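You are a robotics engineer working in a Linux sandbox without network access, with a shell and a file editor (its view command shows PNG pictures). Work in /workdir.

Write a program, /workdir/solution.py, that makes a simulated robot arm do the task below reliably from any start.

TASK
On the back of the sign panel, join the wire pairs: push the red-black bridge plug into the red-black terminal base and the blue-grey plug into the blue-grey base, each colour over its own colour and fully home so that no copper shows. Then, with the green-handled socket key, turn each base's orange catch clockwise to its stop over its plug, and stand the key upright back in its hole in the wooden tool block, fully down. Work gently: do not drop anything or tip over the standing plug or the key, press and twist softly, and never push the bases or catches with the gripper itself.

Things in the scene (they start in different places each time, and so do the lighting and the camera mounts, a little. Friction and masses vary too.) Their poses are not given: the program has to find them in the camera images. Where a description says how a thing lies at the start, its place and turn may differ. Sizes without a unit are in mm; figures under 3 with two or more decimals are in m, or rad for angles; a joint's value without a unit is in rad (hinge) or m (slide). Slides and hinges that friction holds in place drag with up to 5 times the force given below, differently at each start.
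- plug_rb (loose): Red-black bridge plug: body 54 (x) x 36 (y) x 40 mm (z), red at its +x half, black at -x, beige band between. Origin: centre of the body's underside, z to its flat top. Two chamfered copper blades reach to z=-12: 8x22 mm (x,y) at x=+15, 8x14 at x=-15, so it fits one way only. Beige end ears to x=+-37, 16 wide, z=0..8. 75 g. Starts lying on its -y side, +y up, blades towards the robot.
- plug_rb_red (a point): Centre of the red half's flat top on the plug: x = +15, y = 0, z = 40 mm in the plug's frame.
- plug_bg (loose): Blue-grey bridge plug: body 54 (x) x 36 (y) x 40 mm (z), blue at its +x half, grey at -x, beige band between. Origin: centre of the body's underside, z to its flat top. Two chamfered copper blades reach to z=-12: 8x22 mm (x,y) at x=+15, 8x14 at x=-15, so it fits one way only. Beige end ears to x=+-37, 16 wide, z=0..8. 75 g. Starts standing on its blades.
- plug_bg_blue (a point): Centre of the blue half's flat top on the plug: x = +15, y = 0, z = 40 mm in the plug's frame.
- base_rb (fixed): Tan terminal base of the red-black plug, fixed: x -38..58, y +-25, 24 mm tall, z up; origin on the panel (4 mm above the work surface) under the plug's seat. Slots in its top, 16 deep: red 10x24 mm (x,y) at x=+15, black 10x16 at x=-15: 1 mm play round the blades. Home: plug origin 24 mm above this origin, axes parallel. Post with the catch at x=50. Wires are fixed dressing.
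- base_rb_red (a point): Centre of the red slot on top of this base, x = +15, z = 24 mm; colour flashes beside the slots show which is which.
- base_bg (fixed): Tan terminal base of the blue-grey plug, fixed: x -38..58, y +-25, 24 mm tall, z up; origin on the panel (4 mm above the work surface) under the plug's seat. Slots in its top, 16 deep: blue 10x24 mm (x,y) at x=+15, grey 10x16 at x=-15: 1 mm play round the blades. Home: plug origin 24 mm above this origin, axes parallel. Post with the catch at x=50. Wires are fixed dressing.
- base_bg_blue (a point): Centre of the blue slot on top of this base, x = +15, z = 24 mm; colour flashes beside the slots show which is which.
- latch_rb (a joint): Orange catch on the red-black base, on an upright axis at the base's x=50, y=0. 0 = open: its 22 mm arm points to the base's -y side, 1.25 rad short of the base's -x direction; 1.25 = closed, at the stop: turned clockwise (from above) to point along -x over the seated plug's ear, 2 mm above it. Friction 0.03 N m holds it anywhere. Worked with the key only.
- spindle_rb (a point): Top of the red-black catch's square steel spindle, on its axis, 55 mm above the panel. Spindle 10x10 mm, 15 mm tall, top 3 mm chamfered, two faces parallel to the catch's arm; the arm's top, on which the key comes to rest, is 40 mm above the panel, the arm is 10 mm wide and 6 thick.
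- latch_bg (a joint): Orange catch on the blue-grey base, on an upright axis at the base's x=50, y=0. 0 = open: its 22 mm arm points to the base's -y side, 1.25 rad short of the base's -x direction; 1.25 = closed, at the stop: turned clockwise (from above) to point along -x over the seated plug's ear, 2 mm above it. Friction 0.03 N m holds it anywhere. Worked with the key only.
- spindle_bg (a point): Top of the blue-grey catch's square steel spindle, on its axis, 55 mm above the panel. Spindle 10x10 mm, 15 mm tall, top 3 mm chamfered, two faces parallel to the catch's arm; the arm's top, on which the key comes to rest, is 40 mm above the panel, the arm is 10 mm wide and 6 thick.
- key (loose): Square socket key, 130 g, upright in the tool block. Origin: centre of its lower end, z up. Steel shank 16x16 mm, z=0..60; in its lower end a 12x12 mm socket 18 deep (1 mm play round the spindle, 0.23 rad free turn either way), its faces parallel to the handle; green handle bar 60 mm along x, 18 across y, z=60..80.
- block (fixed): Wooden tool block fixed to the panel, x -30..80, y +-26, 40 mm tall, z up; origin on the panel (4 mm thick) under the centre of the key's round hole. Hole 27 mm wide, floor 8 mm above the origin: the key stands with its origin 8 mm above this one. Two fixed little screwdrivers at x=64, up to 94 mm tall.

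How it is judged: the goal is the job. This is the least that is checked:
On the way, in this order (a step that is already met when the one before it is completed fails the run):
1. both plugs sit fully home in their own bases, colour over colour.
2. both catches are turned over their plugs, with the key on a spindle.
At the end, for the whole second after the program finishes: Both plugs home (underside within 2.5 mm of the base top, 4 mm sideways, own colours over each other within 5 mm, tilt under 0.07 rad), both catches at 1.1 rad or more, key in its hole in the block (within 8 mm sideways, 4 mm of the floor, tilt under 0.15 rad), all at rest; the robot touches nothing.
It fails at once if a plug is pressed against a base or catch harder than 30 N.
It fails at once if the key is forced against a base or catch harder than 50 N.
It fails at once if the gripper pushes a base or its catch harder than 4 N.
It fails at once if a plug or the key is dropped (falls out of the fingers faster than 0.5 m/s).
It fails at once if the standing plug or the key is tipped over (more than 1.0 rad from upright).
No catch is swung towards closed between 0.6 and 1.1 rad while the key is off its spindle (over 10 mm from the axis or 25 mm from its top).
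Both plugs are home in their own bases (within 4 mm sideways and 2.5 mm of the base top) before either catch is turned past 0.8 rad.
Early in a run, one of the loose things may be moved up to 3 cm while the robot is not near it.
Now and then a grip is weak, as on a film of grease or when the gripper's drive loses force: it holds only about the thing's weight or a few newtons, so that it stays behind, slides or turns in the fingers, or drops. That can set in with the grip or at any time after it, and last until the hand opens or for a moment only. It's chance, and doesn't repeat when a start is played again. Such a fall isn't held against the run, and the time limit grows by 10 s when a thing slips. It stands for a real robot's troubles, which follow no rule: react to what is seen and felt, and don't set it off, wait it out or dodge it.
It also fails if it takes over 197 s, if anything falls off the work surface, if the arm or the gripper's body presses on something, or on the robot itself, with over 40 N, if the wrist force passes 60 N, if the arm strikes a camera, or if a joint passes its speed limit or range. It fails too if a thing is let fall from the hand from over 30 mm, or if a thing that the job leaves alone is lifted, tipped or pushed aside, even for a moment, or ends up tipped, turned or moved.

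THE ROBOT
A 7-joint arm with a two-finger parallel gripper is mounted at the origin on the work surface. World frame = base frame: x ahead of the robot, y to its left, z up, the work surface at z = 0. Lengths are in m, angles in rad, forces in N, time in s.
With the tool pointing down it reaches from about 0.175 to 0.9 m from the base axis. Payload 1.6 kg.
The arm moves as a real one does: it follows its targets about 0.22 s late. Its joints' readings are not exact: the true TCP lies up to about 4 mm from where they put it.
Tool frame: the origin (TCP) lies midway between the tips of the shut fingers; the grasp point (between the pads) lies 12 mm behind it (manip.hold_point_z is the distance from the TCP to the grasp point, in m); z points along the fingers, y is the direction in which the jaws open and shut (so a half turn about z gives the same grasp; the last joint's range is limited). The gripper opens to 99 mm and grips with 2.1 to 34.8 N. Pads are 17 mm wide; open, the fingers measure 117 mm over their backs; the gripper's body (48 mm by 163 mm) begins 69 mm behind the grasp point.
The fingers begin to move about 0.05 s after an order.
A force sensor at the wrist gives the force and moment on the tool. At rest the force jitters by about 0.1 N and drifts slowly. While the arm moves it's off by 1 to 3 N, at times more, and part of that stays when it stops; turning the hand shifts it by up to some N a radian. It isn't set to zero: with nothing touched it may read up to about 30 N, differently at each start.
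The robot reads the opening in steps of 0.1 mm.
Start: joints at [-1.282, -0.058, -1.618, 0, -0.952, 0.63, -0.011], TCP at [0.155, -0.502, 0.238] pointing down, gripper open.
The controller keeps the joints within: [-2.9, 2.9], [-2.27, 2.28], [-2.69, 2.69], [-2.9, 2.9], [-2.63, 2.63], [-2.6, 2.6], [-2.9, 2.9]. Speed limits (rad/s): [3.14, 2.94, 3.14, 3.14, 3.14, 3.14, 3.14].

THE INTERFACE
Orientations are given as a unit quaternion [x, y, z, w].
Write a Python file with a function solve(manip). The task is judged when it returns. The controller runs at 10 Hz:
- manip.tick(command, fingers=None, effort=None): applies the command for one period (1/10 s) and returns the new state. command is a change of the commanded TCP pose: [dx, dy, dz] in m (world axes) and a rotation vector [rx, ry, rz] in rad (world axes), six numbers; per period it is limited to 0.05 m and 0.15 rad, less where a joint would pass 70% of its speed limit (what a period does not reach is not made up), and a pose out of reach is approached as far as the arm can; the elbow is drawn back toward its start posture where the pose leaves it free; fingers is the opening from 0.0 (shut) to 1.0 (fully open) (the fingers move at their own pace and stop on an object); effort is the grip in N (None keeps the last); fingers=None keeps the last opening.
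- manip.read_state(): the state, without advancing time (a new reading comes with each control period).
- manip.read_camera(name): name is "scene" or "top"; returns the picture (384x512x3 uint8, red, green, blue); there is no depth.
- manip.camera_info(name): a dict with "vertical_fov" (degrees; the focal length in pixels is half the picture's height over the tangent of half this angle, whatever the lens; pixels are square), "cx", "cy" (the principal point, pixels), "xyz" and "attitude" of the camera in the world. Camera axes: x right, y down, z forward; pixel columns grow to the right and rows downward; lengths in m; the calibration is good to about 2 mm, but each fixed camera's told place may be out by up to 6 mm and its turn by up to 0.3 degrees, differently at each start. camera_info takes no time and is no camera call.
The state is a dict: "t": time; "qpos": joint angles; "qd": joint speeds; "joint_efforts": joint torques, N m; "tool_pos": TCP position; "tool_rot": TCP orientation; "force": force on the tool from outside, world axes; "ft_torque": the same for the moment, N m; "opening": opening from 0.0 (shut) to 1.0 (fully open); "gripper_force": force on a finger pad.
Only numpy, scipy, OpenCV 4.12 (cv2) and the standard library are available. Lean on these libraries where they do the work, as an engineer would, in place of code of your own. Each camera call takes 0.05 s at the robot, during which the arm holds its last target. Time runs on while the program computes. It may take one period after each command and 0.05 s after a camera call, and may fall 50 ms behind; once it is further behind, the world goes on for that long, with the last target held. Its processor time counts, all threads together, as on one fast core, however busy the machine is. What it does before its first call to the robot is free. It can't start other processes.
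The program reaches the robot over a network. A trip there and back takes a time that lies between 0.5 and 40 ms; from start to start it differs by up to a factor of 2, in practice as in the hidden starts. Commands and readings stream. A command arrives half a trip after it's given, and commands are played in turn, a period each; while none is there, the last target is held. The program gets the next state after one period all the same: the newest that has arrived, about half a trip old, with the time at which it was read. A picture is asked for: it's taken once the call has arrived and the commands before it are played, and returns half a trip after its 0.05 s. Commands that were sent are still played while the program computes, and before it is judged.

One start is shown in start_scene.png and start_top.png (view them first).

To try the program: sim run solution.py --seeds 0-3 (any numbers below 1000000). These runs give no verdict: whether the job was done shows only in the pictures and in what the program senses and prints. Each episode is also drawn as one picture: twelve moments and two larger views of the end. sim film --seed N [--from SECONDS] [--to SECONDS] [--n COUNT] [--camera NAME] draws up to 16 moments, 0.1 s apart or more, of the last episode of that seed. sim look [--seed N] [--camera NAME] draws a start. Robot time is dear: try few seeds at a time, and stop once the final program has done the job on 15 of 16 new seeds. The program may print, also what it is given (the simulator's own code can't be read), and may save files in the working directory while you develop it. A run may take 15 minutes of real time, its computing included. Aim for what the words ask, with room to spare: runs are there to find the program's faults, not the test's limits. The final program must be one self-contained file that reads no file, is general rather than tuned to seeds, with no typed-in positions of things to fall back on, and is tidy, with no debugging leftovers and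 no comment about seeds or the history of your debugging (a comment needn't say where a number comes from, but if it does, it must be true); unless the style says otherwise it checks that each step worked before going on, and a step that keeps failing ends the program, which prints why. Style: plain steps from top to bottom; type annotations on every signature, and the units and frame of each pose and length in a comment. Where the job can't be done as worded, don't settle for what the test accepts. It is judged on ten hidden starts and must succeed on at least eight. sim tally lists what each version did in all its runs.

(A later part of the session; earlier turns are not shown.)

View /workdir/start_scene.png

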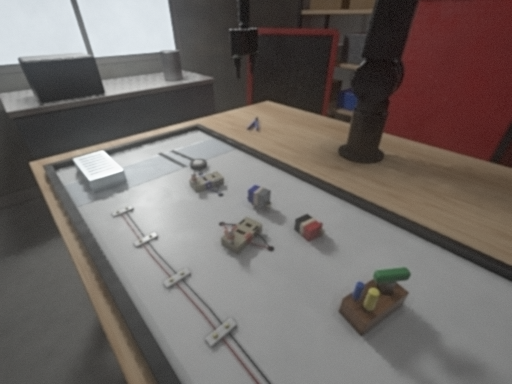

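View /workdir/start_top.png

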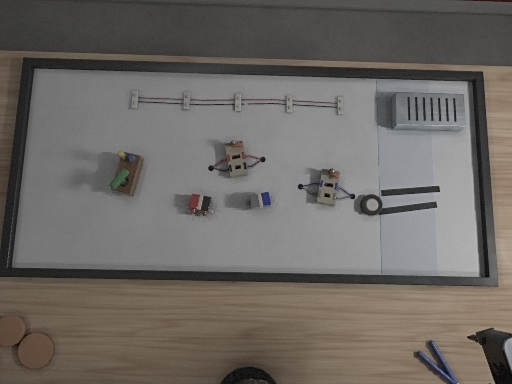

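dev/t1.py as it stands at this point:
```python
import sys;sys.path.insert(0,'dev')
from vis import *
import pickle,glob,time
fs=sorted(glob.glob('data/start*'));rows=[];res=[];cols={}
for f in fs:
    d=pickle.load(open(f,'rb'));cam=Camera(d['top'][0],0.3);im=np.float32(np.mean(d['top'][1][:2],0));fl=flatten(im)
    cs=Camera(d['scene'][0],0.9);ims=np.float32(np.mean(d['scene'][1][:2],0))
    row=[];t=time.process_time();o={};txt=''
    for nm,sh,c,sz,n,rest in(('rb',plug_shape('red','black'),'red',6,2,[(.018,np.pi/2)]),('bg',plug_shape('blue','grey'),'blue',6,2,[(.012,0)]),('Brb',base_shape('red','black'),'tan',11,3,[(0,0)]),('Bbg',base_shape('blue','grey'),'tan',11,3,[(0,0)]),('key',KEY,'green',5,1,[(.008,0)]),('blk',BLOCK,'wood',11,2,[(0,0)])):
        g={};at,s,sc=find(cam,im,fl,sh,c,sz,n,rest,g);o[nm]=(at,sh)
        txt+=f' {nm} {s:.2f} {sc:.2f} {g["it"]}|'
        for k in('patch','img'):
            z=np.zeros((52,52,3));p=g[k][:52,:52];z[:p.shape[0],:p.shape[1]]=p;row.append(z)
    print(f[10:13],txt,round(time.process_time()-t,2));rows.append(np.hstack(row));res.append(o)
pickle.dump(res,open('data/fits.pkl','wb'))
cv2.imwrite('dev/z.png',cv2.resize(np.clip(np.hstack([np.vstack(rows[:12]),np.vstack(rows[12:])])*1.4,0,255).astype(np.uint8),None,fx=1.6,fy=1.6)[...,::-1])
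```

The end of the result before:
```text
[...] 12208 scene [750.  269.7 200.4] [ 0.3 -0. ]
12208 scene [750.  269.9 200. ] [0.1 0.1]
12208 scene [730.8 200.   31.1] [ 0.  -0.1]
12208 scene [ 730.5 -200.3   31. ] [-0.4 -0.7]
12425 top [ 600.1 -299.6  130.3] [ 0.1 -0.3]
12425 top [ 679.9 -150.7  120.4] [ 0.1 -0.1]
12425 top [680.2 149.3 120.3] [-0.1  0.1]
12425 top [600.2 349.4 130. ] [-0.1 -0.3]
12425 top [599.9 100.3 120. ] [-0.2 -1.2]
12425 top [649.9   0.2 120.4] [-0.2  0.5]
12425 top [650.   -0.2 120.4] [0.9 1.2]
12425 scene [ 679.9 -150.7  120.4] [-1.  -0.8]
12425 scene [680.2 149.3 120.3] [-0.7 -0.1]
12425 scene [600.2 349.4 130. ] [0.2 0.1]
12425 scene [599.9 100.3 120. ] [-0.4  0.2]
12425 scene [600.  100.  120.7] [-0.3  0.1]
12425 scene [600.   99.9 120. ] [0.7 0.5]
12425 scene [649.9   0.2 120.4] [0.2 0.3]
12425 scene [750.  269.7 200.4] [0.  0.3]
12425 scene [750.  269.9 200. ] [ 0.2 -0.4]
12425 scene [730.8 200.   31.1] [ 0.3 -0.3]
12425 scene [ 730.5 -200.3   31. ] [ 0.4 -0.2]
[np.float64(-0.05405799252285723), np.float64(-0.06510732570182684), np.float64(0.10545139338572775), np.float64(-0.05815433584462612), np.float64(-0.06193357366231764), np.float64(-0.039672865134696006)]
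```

```bash
cd /workdir; cat > dev/a.py <<'E'
"""Seat both bridge plugs, close their catches with the socket key, and put the key back.

Units are m, rad, N and s unless a comment says otherwise. "World" is the robot's base frame as its
joint readings give it: the cameras and the panel's height are calibrated into that frame first.
A pose is a 4x4 matrix, thing frame to world. A hand is [x, y, z, yaw, lean]: the TCP in the world,
the turn about the vertical, and the tilt about the jaw axis (positive: the tips point along yaw).
"""
from __future__ import annotations

from collections.abc import Callable, Sequence
from dataclasses import dataclass, field
from itertools import product
from typing import Any

import cv2
import numpy as np
from scipy.optimize import least_squares
from scipy.spatial.transform import Rotation

Array = np.ndarray
Vector = Sequence[float] | Array
Shape = list[tuple[str, Array]]  # boxes: colour name and 8 corners (m, thing frame)
Body = tuple[Shape, Array]  # a shape at a pose


class StepFailed(Exception):
    """A step did not work; the message says why."""


# ---------------------------------------------------------------- geometry and models


def pose(xyz: Vector = (0, 0, 0), yaw: float = 0.0, roll: float = 0.0, pitch: float = 0.0) -> Array:
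    """Pose at xyz (m), turned (rad) by yaw about z, then about its own x, then about its own y."""
    m = np.eye(4)
    m[:3, :3] = Rotation.from_euler("ZXY", [yaw, roll, pitch]).as_matrix()
    m[:3, 3] = xyz
    return m


def apply(m: Array, points: Vector) -> Array:
    """Points (m) from the frame of pose m into its parent frame."""
    return np.asarray(points) @ m[:3, :3].T + m[:3, 3]


def yaw_of(m: Array) -> float:
    """Direction of a pose's x axis seen from above (rad, world)."""
    return float(np.arctan2(m[1, 0], m[0, 0]))


def shifted(m: Array, xyz: Vector, yaw: float = 0.0) -> Array:
    """Pose m moved by xyz (m, world) and turned by yaw (rad) about the vertical through its origin."""
    out = pose(yaw=yaw) @ m
    out[:3, 3] = m[:3, 3] + xyz
    return out


def tool_pose(hand: Array) -> Array:
    """Pose of the tool frame for a hand."""
    return pose(hand[:3], yaw=hand[3], pitch=np.pi - hand[4])


def box(colour: str, x: Vector, y: Vector, z: Vector, frame: Array = np.eye(4)) -> tuple[str, Array]:
    """A box from its extents in mm within the given frame."""
    return colour, apply(frame, np.array(list(product(x, y, z))) / 1000)


def plug_shape(plus: str, minus: str) -> Shape:
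    return [box(plus, (5, 27), (-18, 18), (0, 40)), box(minus, (-27, -5), (-18, 18), (0, 40)),
            box("beige", (-5, 5), (-18, 18), (0, 40)),
            box("ear", (27, 37), (-8, 8), (0, 8)), box("ear", (-37, -27), (-8, 8), (0, 8)),
            box("copper", (11, 19), (-11, 11), (-12, 0)), box("copper", (-19, -11), (-7, 7), (-12, 0))]


def base_shape(plus: str, minus: str, catch: float = 0.0) -> Shape:
    """A terminal base with its catch at the given angle (rad from open)."""
    arm = pose(SPINDLE, CATCH_STOP - catch)
    flashes = [box(colour, x, y, (24, 24)) for colour, x in ((plus, (5, 25)), (minus, (-25, -5)))
               for y in ((-23.5, -17), (17, 23.5))]
    return [box("tan", (-38, 58), (-25, 25), (0, 24)), *flashes,
            box("slot", (10, 20), (-12, 12), (24, 24)), box("slot", (-20, -10), (-8, 8), (24, 24)),
            box("orange", (-22, 5), (-5, 5), (34, 40), arm), box("steel", (-5, 5), (-5, 5), (40, 55), arm)]


def finger_shape(gap: float) -> Shape:
    """The last 40 mm of both tapering fingers (tool frame) for an opening of gap (m)."""
    inner = 500 * gap + 1  # mm
    taper = ((-40, 7.0), (0, 4.5))  # mm: z, and the finger's thickness there
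    return [("finger", np.array([(x, side * (inner + back * thick), z) for x in (-8, 8)
                                 for back in (0, 1)[::side] for z, thick in taper]) / 1000)
            for side in (-1, 1)]


def hand_shape(gap: float) -> Shape:
    """Bounds (tool frame) of the body, wrist, finger slides and fingers for an opening of gap (m)."""
    half = 500 * gap  # mm
    return [box("", (-24, 24), (-82, 82), (-160, -78)), box("", (-35, 35), (-35, 35), (-260, -160)),
            box("", (-20, 20), (-half - 38, half + 38), (-78, -64)),
            box("", (-9, 9), (half, half + 9), (-64, 0)), box("", (-9, 9), (-half - 9, -half), (-64, 0))]


SPINDLE = (0.050, 0.0, 0.0)  # m, base frame: foot of the catch's axis
CATCH_STOP = 1.25  # rad from open
KEY = [box("steel", (-8, 8), (-8, 8), (0, 60)), box("green", (-30, 30), (-9, 9), (60, 80))]
BLOCK = [box("wood", (-30, 80), (-26, 26), (0, 40)), box("hole", (-11, 11), (-11, 11), (40, 40)),
         box("yellow", (57, 71), (3, 17), (40, 94)), box("blue", (58, 70), (-16, -4), (40, 88))]
TAPE = [box("black", (-27, 27), (-27, 27), (0, 19)), box("beige", (-14, 14), (-14, 14), (19, 19))]
# Ways to rest on the panel: height of the origin above it (m), and roll about the thing's x (rad).
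PLUG_RESTS = ((0.012, 0.0), (0.018, np.pi / 2), (0.018, -np.pi / 2), (0.040, np.pi))
KEY_RESTS = ((0.0, 0.0), (0.008, np.pi / 2))
# Red, green and blue relative to the bare panel.
COLOURS = {"red": (.85, .38, .38), "black": (.3, .3, .3), "blue": (.35, .38, .8), "grey": (.66, .67, .69),
           "beige": (1.05, 1.02, .95), "ear": (.85, .82, .76), "copper": (.6, .45, .38),
           "tan": (.85, .82, .72), "slot": (.2, .16, .12), "orange": (.9, .64, .5), "steel": (.6, .6, .6),
           "green": (.4, .65, .43), "wood": (.6, .44, .35), "hole": (.35, .3, .25),
           "yellow": (1.0, .92, .55), "finger": (.3, .3, .3)}

# ---------------------------------------------------------------- arm kinematics

# Joint axes, points on them and the TCP (m, world) with all joints at zero.
AXES = np.array([(0, 0, 1), (0, 1, 0), (0, -1, 0), (0, 0, 1), (0, -1, 0), (0, 1, 0), (0, 0, 1)], float)
POINTS = np.array([(0, 0, 0), (0, 0, .279), (0, 0, .6395), (0, .0135, .87), (0, 0, 1.1073),
                   (0, 0, 1.2396), (0, .0059, 1.37), (0, .0059, 1.5381)])
LINK_RADII = (0.08, 0.10, 0.12, 0.07, 0.12, 0.09, 0.04)  # m, bounds of the arm around POINTS
JOINT_LIMITS = np.array([2.9, 2.27, 2.69, 2.9, 2.63, 2.6, 2.9])  # rad, either way


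def forward(q: Array) -> tuple[Array, Array, Array]:
    """For joint angles q: POINTS (m, world), the joint axes and the tool's rotation matrix."""
    rot, points, axes = np.eye(3), [POINTS[0]], []
    for angle, axis, link in zip(q, AXES, np.diff(POINTS, axis=0)):
        axes.append(rot @ axis)
        rot = rot @ cv2.Rodrigues(axis * angle)[0]
        points.append(points[-1] + rot @ link)
    return np.array(points), np.array(axes), rot


def inverse(hand: Array, rest: Array) -> Array:
    """Joint angles for a hand, near the rest posture; NaN if it is out of reach."""
    q, goal = rest.copy(), tool_pose(hand)
    q[0] = np.arctan2(hand[1], hand[0])
    q[6] = q[0] - hand[3]
    for _ in range(25):
        points, axes, rot = forward(q)
        error = np.r_[goal[:3, 3] - points[-1], cv2.Rodrigues(goal[:3, :3] @ rot.T)[0].ravel()]
        jacobian = np.hstack([np.cross(axes, points[-1] - points[:-1]), axes]).T
        pull = 0.5 * (rest - q) * (0, 1, 1, 1, 1, 1, 0)
        step = pull + np.linalg.lstsq(jacobian, error - jacobian @ pull, rcond=1e-3)[0]
        q += step * min(1.0, 0.5 / np.abs(step).max())
        if np.abs(step).max() < 0.01:
            return q
    return q * np.nan


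# ---------------------------------------------------------------- drawing and fitting models

FACES = np.array([[0, 1, 3, 2], [4, 6, 7, 5], [0, 4, 5, 1], [2, 3, 7, 6], [0, 2, 6, 4], [1, 5, 7, 3]])
OPPONENT = np.float32([[.33, .33, .33], [1, -1, 0], [.5, .5, -1]]).T  # RGB to brightness and two hues


@dataclass
class Camera:
    focal: float  # px
    centre: Array  # px
    pos: Array  # m, world
    rot: Array  # camera axes to world
    blur: float  # px, the picture's softness

    def project(self, points: Array) -> Array:
        """Pixels of points (m, world)."""
        local = (points - self.pos) @ self.rot
        return local[..., :2] / local[..., 2:] * self.focal + self.centre

    def on_plane(self, pixel: Vector, z: float) -> Array:
        """The point (m, world) at height z that a pixel shows."""
        ray = self.rot @ np.r_[(pixel - self.centre) / self.focal, 1]
        return self.pos + ray * (z - self.pos[2]) / ray[2]

    def corrected(self, change: Array) -> Camera:
        """This camera moved by change[:3] (m, world) and turned by change[3:] (rad, world)."""
        return Camera(self.focal, self.centre, self.pos + change[:3],
                      cv2.Rodrigues(change[3:])[0] @ self.rot, self.blur)

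    def window(self, points: Array, margin: int) -> Array:
        """Picture window [column, row, width, height] (px) around points (m, world)."""
        pixels = self.project(points.reshape(-1, 3))
        low = np.clip(np.floor(pixels.min(0)) - margin, 0, (504, 376))
        high = np.clip(np.ceil(pixels.max(0)) + margin + 1, low + 8, (512, 384))
        return np.r_[low, high - low].astype(int)

    def outline(self, points: Array) -> Array:
        """Mask of the convex hull of points (m, world)."""
        hull = cv2.convexHull(np.int32(self.project(points).round()))
        return cv2.fillConvexPoly(np.zeros((384, 512), np.uint8), hull, 1)


@dataclass
class View:
    camera: Camera
    image: Array  # RGB relative to the surroundings
    hidden: Array  # mask of the pixels to ignore


def crop(image: Array, window: Array) -> Array:
    return image[window[1]:window[1] + window[3], window[0]:window[0] + window[2]]


def level(image: Array) -> Array:
    """Divide the lighting out of a picture, so that the bare panel is near 1."""
    small = cv2.resize(image, None, fx=0.25, fy=0.25, interpolation=cv2.INTER_AREA)
    light = cv2.resize(cv2.medianBlur(small, 15), image.shape[1::-1])
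    return np.float32(image) / np.maximum(light, 30)


def facing(camera: Camera, body: Body) -> tuple[Array, list[str]]:
    """The faces (m, thing frame) that look at the camera, back to front, and their colours."""
    shape, at = body
    eye = apply(np.linalg.inv(at), camera.pos)
    corners = np.array([part for _, part in shape])
    low, high = corners.min(1), corners.max(1)
    below = high[:, None] <= low + 1e-9
    behind = ((below & (eye > high)[:, None]) | (below.transpose(1, 0, 2) & (eye < low)[:, None])).any(2)
    behind &= ~behind.T
    quads = corners[:, FACES]
    normals = np.cross(quads[:, :, 1] - quads[:, :, 0], quads[:, :, 3] - quads[:, :, 0])
    seen = ((eye - quads[:, :, 0]) * normals).sum(2) > 0
    left, order = list(range(len(shape))), []
    while left:
        order.append(left.pop(np.argmin(behind[np.ix_(left, left)].sum(0))))
    return quads[order][seen[order]], [shape[i][0] for i in order for _ in range(seen[i].sum())]


def paint(camera: Camera, quads: Array, window: Array, fine: int) -> Array:
    """Face numbers (0 for none) of quads (m, world) in a window, with fine x fine samples a pixel."""
    labels = np.zeros((window[3] * fine, window[2] * fine), np.uint8)
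    pixels = (camera.project(quads) - window[:2] + 0.5) * fine - 0.5
    for number, polygon in enumerate(np.int32((pixels * 16).round()), 1):
        cv2.fillConvexPoly(labels, polygon, number, shift=4)
    return labels


def tint(labels: Array, colours: Array, window: Array) -> Array:
    """The picture of painted faces; colours are differences from the background."""
    table = np.float32(np.vstack([np.zeros(3), colours]))
    return cv2.resize(table.take(labels, axis=0), tuple(window[2:]), interpolation=cv2.INTER_AREA)


def usual_colours(quads: Array, names: list[str]) -> Array:
    """Expected opponent colours of faces (m, world) less the panel's; upright faces are darker."""
    shade = np.where(np.ptp(quads[..., 2], axis=1) < 0.004, 1.0, 0.7)
    return (np.array([COLOURS[name] for name in names]) * shade[:, None] - 1) @ OPPONENT


def edges(image: Array, blur: float) -> Array:
    """Band-pass filter that removes shading; one row a pixel."""
    fine, coarse = (cv2.GaussianBlur(image, (0, 0), np.hypot(sigma, blur)) for sigma in (0.7, 2.0))
    return (fine - coarse).reshape(image.shape[0] * image.shape[1], -1)


def match(view: View, body: Body, reach: int) -> tuple[float, Array]:
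    """Slide a drawing of the body up to reach px; return the best correlation and its shift (px)."""
    quads, names = facing(view.camera, body)
    quads = apply(body[1], quads)
    window, search = view.camera.window(quads, 2), view.camera.window(quads, 2 + reach)
    labels = paint(view.camera, quads, window, 2)
    mask = cv2.dilate(np.uint8(labels[::2, ::2] > 0), np.ones((5, 5)))
    scores = cv2.matchTemplate(crop(view.image, search) @ OPPONENT,
                               tint(labels, usual_colours(quads, names), window),
                               cv2.TM_CCOEFF_NORMED, mask=mask)
    _, best, _, corner = cv2.minMaxLoc(np.nan_to_num(scores, posinf=0))
    return best, search[:2] + corner - window[:2]


def fit(view: View, shape: Shape, place: Callable[[Array], Array], steps: Vector,
        under: Body | None = None) -> tuple[Array, float]:
    """Fit the pose place(x) of a shape to the picture's edges, to a fraction of a pixel.

    steps are small changes of x, which starts at zero; under is a fixed body behind the shape. The
    faces' colours are fitted too. Returns x and the share of the edges that the model explains.
    """
    camera, x, fine = view.camera, np.zeros(len(steps)), 6
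    quads, names = facing(camera, (shape, place(x)))
    backdrop, backdrop_names = np.zeros((0, 4, 3)), []
    if under is not None:
        backdrop, backdrop_names = facing(camera, under)
        backdrop = apply(under[1], backdrop)
    window = camera.window(apply(place(x), quads), 6)

    def draw(at: Array) -> Array:
        return paint(camera, np.concatenate([backdrop, apply(place(at), quads)]), window, fine)

    usual = usual_colours(np.concatenate([backdrop, apply(place(x), quads)]), backdrop_names + names)
    count = len(usual)
    groups = np.ones((count, 1)) if set(names) == {"finger"} else np.eye(count)  # faces sharing a colour
    usual, ridge = usual[:groups.shape[1]], 0.02 * np.eye(groups.shape[1])
    seen = edges(crop(view.image, window) @ OPPONENT, 0)
    blurs = (camera.blur, np.hypot(camera.blur, 1.0), np.hypot(camera.blur, 1.0))  # hues are softer
    pixel = np.arange(len(seen)).reshape(window[3], window[2]).repeat(fine, 0).repeat(fine, 1)
    weights = 1.0
    for _ in range(12):
        cover = np.bincount((pixel * (count + 1) + draw(x)).ravel(), minlength=len(seen) * (count + 1))
        cover = np.float32(cover.reshape(window[3], window[2], -1)[..., 1:] / fine ** 2)
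        near = cv2.dilate(np.uint8(cover[..., len(backdrop):].any(2)), np.ones((5, 5)))
        near = (near * (1 - crop(view.hidden, window))).ravel()
        bases = [edges(cover, blur) @ groups for blur in blurs]
        solvers = [np.linalg.solve((b.T * near * weights) @ b + ridge, b.T * near * weights) for b in bases]
        colours = usual + np.stack([solvers[c] @ (seen[:, c] - bases[c] @ usual[:, c]) for c in range(3)], 1)
        misfit = seen - np.stack([bases[c] @ colours[:, c] for c in range(3)], 1)
        slopes = np.stack([tint(draw(x + d), groups @ colours, window) - tint(draw(x - d), groups @ colours, window)
                           for d in np.diag(steps)], 2) / 2
        slopes = [edges(slopes[..., c], blurs[c]) for c in range(3)]
        slopes = np.vstack([s - b @ (solver @ s) for s, b, solver in zip(slopes, bases, solvers)])
        weighted = slopes.T * np.tile(near * weights, 3)
        change = np.linalg.solve(weighted @ slopes + 1e-3 * np.eye(len(x)), weighted @ misfit.T.ravel())
        x += np.clip(change, -2, 2) * steps
        settled = np.ndim(weights) > 0 and np.abs(change).max() < 0.05
        weights = 1 / (1 + (misfit ** 2).sum(1) / 0.05 ** 2)
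        if settled:
            break
    return x, 1 - (near @ (misfit ** 2).sum(1) + 1e-6) / (near @ (seen ** 2).sum(1) + 1e-6)


def fit_level(view: View, body: Body, under: Body | None = None) -> tuple[Array, float]:
    """Refine a body's x, y and yaw at its given height; return its pose and the fit's quality."""
    def place(x: Array) -> Array:
        return shifted(body[1], (x[0], x[1], 0), x[2])

    x, quality = fit(view, body[0], place, (0.001, 0.001, 0.03), under)
    return place(x), quality


def spots(view: View, colour: str, size: int, count: int) -> list[Array]:
    """Pixels of the best patches of a colour, about size px wide, within the arm's work area."""
    def hue(rgb: Array) -> Array:
        return rgb / (rgb.sum(-1, keepdims=True) + 0.1)

    wanted = np.float32(COLOURS[colour])
    if colour == "black":
        likeness = 1 - view.image.mean(2)
    else:
        distance = np.linalg.norm(hue(view.image) - hue(wanted), axis=2)
        likeness = np.clip(1.3 - 1.3 * distance / np.linalg.norm(hue(wanted) - hue(np.ones(3))), 0, 1)
    area = view.camera.outline(np.array(list(product((0.35, 0.76), (-0.52, 0.52), (0.03,)))))
    scores = cv2.blur(np.float32(likeness), (size, size)) * area * (1 - view.hidden)
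    found = []
    for _ in range(count):
        found.append(np.array(cv2.minMaxLoc(scores)[3]))
        cv2.circle(scores, found[-1].tolist(), 2 * size, 0, -1)
    return found


def scan(view: View, shape: Shape, colour: str, pixel: Array, rest: Array, turns: int = 20) -> tuple[float, Array]:
    """Best (correlation, pose) over all yaws of the pose rest, its coloured part near a pixel."""
    part = next(corners for name, corners in shape if name == colour).mean(0)
    tries = []
    for yaw in np.arange(turns) * 2 * np.pi / turns:
        at = shifted(rest, (0, 0, 0), yaw)
        centre = apply(at, part)
        start = shifted(at, view.camera.on_plane(pixel, centre[2]) - centre)
        score, shift = match(view, (shape, start), 6)
        tries.append((score, shifted(at, view.camera.on_plane(pixel + shift, centre[2]) - centre)))
    return max(tries, key=lambda entry: entry[0])


def find(view: View, shape: Shape, colour: str, rests: list[Array], size: int, count: int,
         turns: int = 20) -> list[tuple[float, Array]]:
    """(correlation, rough pose) of a shape at each likely patch of its colour, the best first."""
    found = [max((scan(view, shape, colour, pixel, rest, turns) for rest in rests), key=lambda entry: entry[0])
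             for pixel in spots(view, colour, size, count)]
    return sorted(found, key=lambda entry: -entry[0])


def flash_redness(view: View, base: Array) -> float:
    """Red less blue over the colour flashes and the wires at the +x slot of a base."""
    points = apply(base, [(x, y, 0.024) for x in (0.010, 0.015, 0.020) for y in (-0.023, -0.02, 0.02, 0.023)])
    columns, rows = view.camera.project(points).round().astype(int).T
    return float((view.image[rows, columns, 0] - view.image[rows, columns, 2]).mean())
E
cat > dev/t1.py <<'E'
import sys;sys.path.insert(0,'dev')
from a import *
import pickle,glob,time
cv2.setNumThreads(1)
def mk(i,b): return Camera(192/np.tan(np.radians(i['vertical_fov'])/2),np.array([i['cx'],i['cy']]),i['xyz'],Rotation.from_quat(i['attitude']).as_matrix(),b)
fs=sorted(glob.glob('data/start*'));rows=[]
for f in fs:
    d=pickle.load(open(f,'rb'));cam=mk(d['top'][0],0.3);raw=d['top'][1][0];v=View(cam,level(raw),np.zeros((384,512),np.uint8))
    v2=View(cam,level(d['top'][1][1]),v.hidden)
    t=time.process_time();B=[];txt=''
    P=lambda z,r=0:pose((0,0,.004+z),roll=r)
    for c in(('red','black'),('blue','grey')):
        sh=plug_shape(*c);R=[find(v,sh,c[0],[P(*r)],6,2)[0] for r in PLUG_RESTS];F=[fit_level(v,(sh,a)) for s,a in R];k=np.argmax([r[0]+q[1] for r,q in zip(R,F)])
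        txt+=f'{c[0]} {k} '+' '.join(f'{r[0]:.2f}/{q[1]:.2f}' for r,q in zip(R,F))+'| ';B.append((sh,F[k][0]))
    R=find(v,base_shape('grey','grey'),'tan',[P(0)],11,4);txt+=str([round(r[0],2) for r in R])
    A=sorted([r[1] for r in R[:2]],key=lambda a:-flash_redness(v,a))
    for a,c in zip(A,(('red','black'),('blue','grey'))):
        sh=base_shape(*c);b,q=fit_level(v,(sh,a));B.append((sh,b));txt+=f' {flash_redness(v,a):.2f} {q:.2f}'
    sh=BLOCK+[box('green',(-20,20),(-9,9),(68,88))]
    s,a=find(v,sh,'green',[P(0)],5,1)[0];b,q=fit_level(v,(sh,a));txt+=f'| blk {s:.2f} {q:.2f}'
    K=[fit_level(v,(KEY[1:],shifted(b,(0,0,.008),y)),(BLOCK,b)) for y in np.arange(4)*np.pi/4];k,q=max(K,key=lambda e:e[1])
    txt+=f' key {q:.2f} {((k-b)[:2,3]*1e3).round(1)} {yaw_of(k)-yaw_of(b):.2f}';B+=[(BLOCK,b),(KEY,k)]
    R=find(v,TAPE,'black',[P(0)],20,8,1);txt+=f' tape {R[0][0]:.2f} {R[1][0]:.2f}';B.append((TAPE,R[0][1]))
    print(txt,round(time.process_time()-t,1))
    z=cv2.resize(raw,None,fx=4,fy=4,interpolation=cv2.INTER_CUBIC);row=[]
    for sh,a in B:
        for q in facing(cam,(sh,a))[0]: cv2.polylines(z,[np.int32((cam.project(apply(a,q))+.5)*4)],True,(255,255,0))
    for sh,a in B[:5]+B[6:]:
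        c=np.int32(cam.project(apply(a,np.mean([p for _,p in sh],(0,1))))*4);row.append(z[c[1]-80:c[1]+80,c[0]-80:c[0]+80])
    rows.append(np.hstack(row))
cv2.imwrite('dev/z.png',np.hstack([np.vstack(rows[:12]),np.vstack(rows[12:])])[...,::-1])
log=pickle.load(open(sorted(glob.glob('data/p3*'))[0],'rb'))[0]
t=time.time();E=np.array([inverse(l['H'],log[0]['qpos'])-l['qpos'] for l,m in zip(log,log[1:]) if np.abs(l['qd']).max()<.02]);print(len(E),time.time()-t,np.isnan(E).sum(),np.nanmax(abs(E),0))
E
OMP_NUM_THREADS=1 python3 dev/t1.py
```

View /workdir/dev/z.png

```text
red 1 0.74/0.71 0.76/0.85 0.75/0.72 0.66/0.72| blue 0 0.75/0.73 0.68/0.65 0.65/0.64 0.60/0.74| [0.41, 0.4, 0.39, 0.39] 0.09 0.24 0.06 0.55| blk 0.69 0.47 key 0.68 [-0.6  0.5] -0.36 tape 0.75 0.42 2.9
red 1 0.73/0.68 0.77/0.81 0.72/0.67 0.67/0.68| blue 0 0.73/0.76 0.64/0.64 0.68/0.69 0.56/0.74| [0.52, 0.39, 0.38, 0.35] 0.22 0.58 0.05 0.34| blk 0.65 0.43 key 0.72 [-1.5 -4.6] 0.46 tape 0.74 0.39 2.7
red 1 0.73/0.72 0.75/0.84 0.72/0.72 0.67/0.75| blue 0 0.67/0.69 0.59/0.65 0.64/0.61 0.53/0.70| [0.47, 0.4, 0.38, 0.35] 0.20 0.57 0.08 0.17| blk 0.62 0.36 key 0.54 [-1.2 -3.2] -0.24 tape 0.61 0.37 2.3
red 1 0.76/0.72 0.79/0.76 0.76/0.65 0.69/0.74| blue 0 0.76/0.81 0.63/0.74 0.64/0.71 0.62/0.80| [0.53, 0.45, 0.44, 0.36] 0.22 0.75 0.03 0.49| blk 0.61 0.52 key 0.83 [-2.9 -3.1] -0.11 tape 0.73 0.40 2.7
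red 0 0.73/0.76 0.77/0.71 0.72/0.74 0.67/0.77| blue 0 0.75/0.75 0.68/0.66 0.66/0.70 0.61/0.74| [0.52, 0.45, 0.39, 0.34] 0.20 0.69 -0.06 0.63| blk 0.69 0.47 key 0.63 [-1.7  0.2] 0.43 tape 0.77 0.39 2.2
red 1 0.77/0.78 0.81/0.87 0.76/0.79 0.72/0.81| blue 0 0.74/0.73 0.70/0.67 0.63/0.67 0.57/0.71| [0.51, 0.44, 0.39, 0.38] 0.23 0.66 0.09 0.11| blk 0.51 0.30 key 0.52 [-2.1 -0.6] -0.33 tape 0.74 0.43 2.2
red 1 0.82/0.70 0.86/0.86 0.78/0.72 0.72/0.72| blue 0 0.80/0.78 0.68/0.70 0.71/0.63 0.66/0.81| [0.42, 0.4, 0.36, 0.34] 0.06 0.55 0.04 0.48| blk 0.66 0.51 key 0.71 [-2.4 -2.5] -0.33 tape 0.70 0.43 2.2
red 1 0.79/0.80 0.83/0.91 0.78/0.80 0.72/0.79| blue 0 0.74/0.78 0.65/0.66 0.67/0.63 0.58/0.78| [0.43, 0.39, 0.37, 0.35] 0.08 0.17 0.05 0.31| blk 0.63 0.44 key 0.63 [1.2 1.5] 0.15 tape 0.76 0.43 2.3
red 1 0.77/0.75 0.80/0.83 0.76/0.74 0.69/0.75| blue 0 0.72/0.81 0.61/0.68 0.67/0.68 0.55/0.80| [0.54, 0.43, 0.38, 0.36] 0.22 0.67 0.04 0.53| blk 0.72 0.61 key 0.62 [-0.6 -0.1] 0.08 tape 0.71 0.40 2.5
red 1 0.76/0.73 0.78/0.78 0.71/0.78 0.71/0.72| blue 0 0.70/0.77 0.59/0.74 0.61/0.72 0.54/0.80| [0.47, 0.43, 0.4, 0.4] 0.19 0.64 0.07 0.09| blk 0.71 0.54 key 0.76 [ 0.2 -3.1] 2.97 tape 0.68 0.33 2.2
red 2 0.73/0.66 0.72/0.64 0.73/0.75 0.70/0.72| blue 0 0.70/0.75 0.67/0.75 0.60/0.71 0.53/0.79| [0.54, 0.42, 0.4, 0.32] 0.22 0.65 0.05 0.46| blk 0.64 0.52 key 0.67 [-1.  -3.1] -0.17 tape 0.75 0.39 2.1
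red 1 0.77/0.71 0.81/0.75 0.75/0.60 0.72/0.71| blue 0 0.71/0.68 0.66/0.62 0.64/0.64 0.56/0.66| [0.48, 0.38, 0.37, 0.37] 0.23 0.69 0.05 0.38| blk 0.63 0.55 key 0.66 [-1.7 -3.3] 0.22 tape 0.70 0.40 2.6
red 1 0.77/0.72 0.79/0.74 0.73/0.74 0.71/0.75| blue 0 0.56/0.69 0.48/0.42 0.55/0.55 0.44/0.27| [0.41, 0.39, 0.37, 0.31] 0.22 0.67 0.05 0.45| blk 0.55 0.34 key 0.54 [ 0.5 -1.5] 0.44 tape 0.76 0.44 2.4
red 1 0.69/0.69 0.74/0.73 0.68/0.71 0.63/0.70| blue 0 0.68/0.68 0.62/0.69 0.63/0.72 0.48/0.69| [0.4, 0.39, 0.38, 0.35] 0.10 0.28 0.07 0.29| blk 0.65 0.48 key 0.69 [-0.3 -3.1] -0.08 tape 0.74 0.42 2.2
red 1 0.79/0.74 0.81/0.80 0.75/0.78 0.74/0.74| blue 0 0.79/0.75 0.74/0.76 0.66/0.69 0.61/0.76| [0.42, 0.41, 0.38, 0.37] 0.07 0.23 0.07 0.26| blk 0.56 0.40 key 0.49 [ 0.2 -0.3] 0.42 tape 0.73 0.36 2.9
red 1 0.73/0.69 0.75/0.76 0.70/0.70 0.68/0.72| blue 0 0.77/0.85 0.66/0.70 0.65/0.70 0.61/0.81| [0.41, 0.41, 0.39, 0.35] 0.08 0.11 0.07 0.17| blk 0.64 0.57 key 0.73 [-1.5 -2.6] 0.15 tape 0.73 0.41 2.7
red 0 0.75/0.71 0.77/0.69 0.71/0.47 0.71/0.73| blue 0 0.75/0.79 0.65/0.72 0.65/0.73 0.60/0.79| [0.5, 0.49, 0.4, 0.37] 0.24 0.63 -0.12 0.58| blk 0.59 0.46 key 0.62 [-1.9  0.8] -0.45 tape 0.78 0.45 2.7
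red 1 0.80/0.80 0.84/0.90 0.79/0.76 0.77/0.81| blue 0 0.76/0.83 0.67/0.65 0.70/0.65 0.57/0.76| [0.45, 0.44, 0.36, 0.36] 0.21 0.78 0.04 0.48| blk 0.75 0.57 key 0.82 [-0.6 -2.9] 0.48 tape 0.74 0.40 2.1
red 0 0.75/0.71 0.74/0.69 0.68/0.67 0.69/0.72| blue 0 0.78/0.68 0.66/0.63 0.68/0.57 0.61/0.71| [0.42, 0.38, 0.35, 0.35] 0.21 0.68 0.08 0.17| blk 0.64 0.43 key 0.73 [-0.1 -4.2] -0.55 tape 0.71 0.43 2.8
red 1 0.74/0.70 0.77/0.72 0.71/0.71 0.68/0.72| blue 0 0.71/0.81 0.68/0.73 0.59/0.39 0.54/0.84| [0.49, 0.41, 0.4, 0.29] 0.20 0.56 0.11 0.21| blk 0.58 0.51 key 0.79 [-0.8 -2.6] -0.18 tape 0.74 0.42 2.3
red 1 0.77/0.78 0.79/0.83 0.75/0.80 0.73/0.79| blue 0 0.72/0.77 0.70/0.65 0.57/0.70 0.57/0.75| [0.43, 0.43, 0.4, 0.37] 0.18 0.62 0.05 0.17| blk 0.57 0.37 key 0.60 [-1.  -3.8] -0.45 tape 0.68 0.29 2.4
red 0 0.71/0.70 0.71/0.66 0.68/0.71 0.67/0.70| blue 0 0.72/0.75 0.59/0.59 0.66/0.53 0.56/0.64| [0.48, 0.42, 0.38, 0.36] 0.21 0.67 -0.12 0.54| blk 0.66 0.48 key 0.72 [-0.5 -2.7] 0.14 tape 0.73 0.47 2.7
red 1 0.69/0.68 0.74/0.76 0.70/0.39 0.64/0.68| blue 0 0.74/0.79 0.62/0.65 0.63/0.70 0.58/0.81| [0.55, 0.39, 0.37, 0.21] 0.22 0.72 0.04 0.49| blk 0.47 0.38 key 0.28 [0.8 0.2] 0.00 tape 0.72 0.37 2.9
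red 0 0.75/0.72 0.75/0.72 0.70/0.71 0.70/0.72| blue 0 0.77/0.81 0.71/0.75 0.64/0.73 0.61/0.80| [0.44, 0.4, 0.37, 0.37] 0.21 0.72 -0.11 0.73| blk 0.51 0.22 key 0.28 [-3.7 -8. ] 0.60 tape 0.74 0.39 2.4
140 0.11909270286560059 0 [0.00703932 0.0203124  0.04016147 0.01543864 0.05766862 0.03476524
 0.01850988]
```

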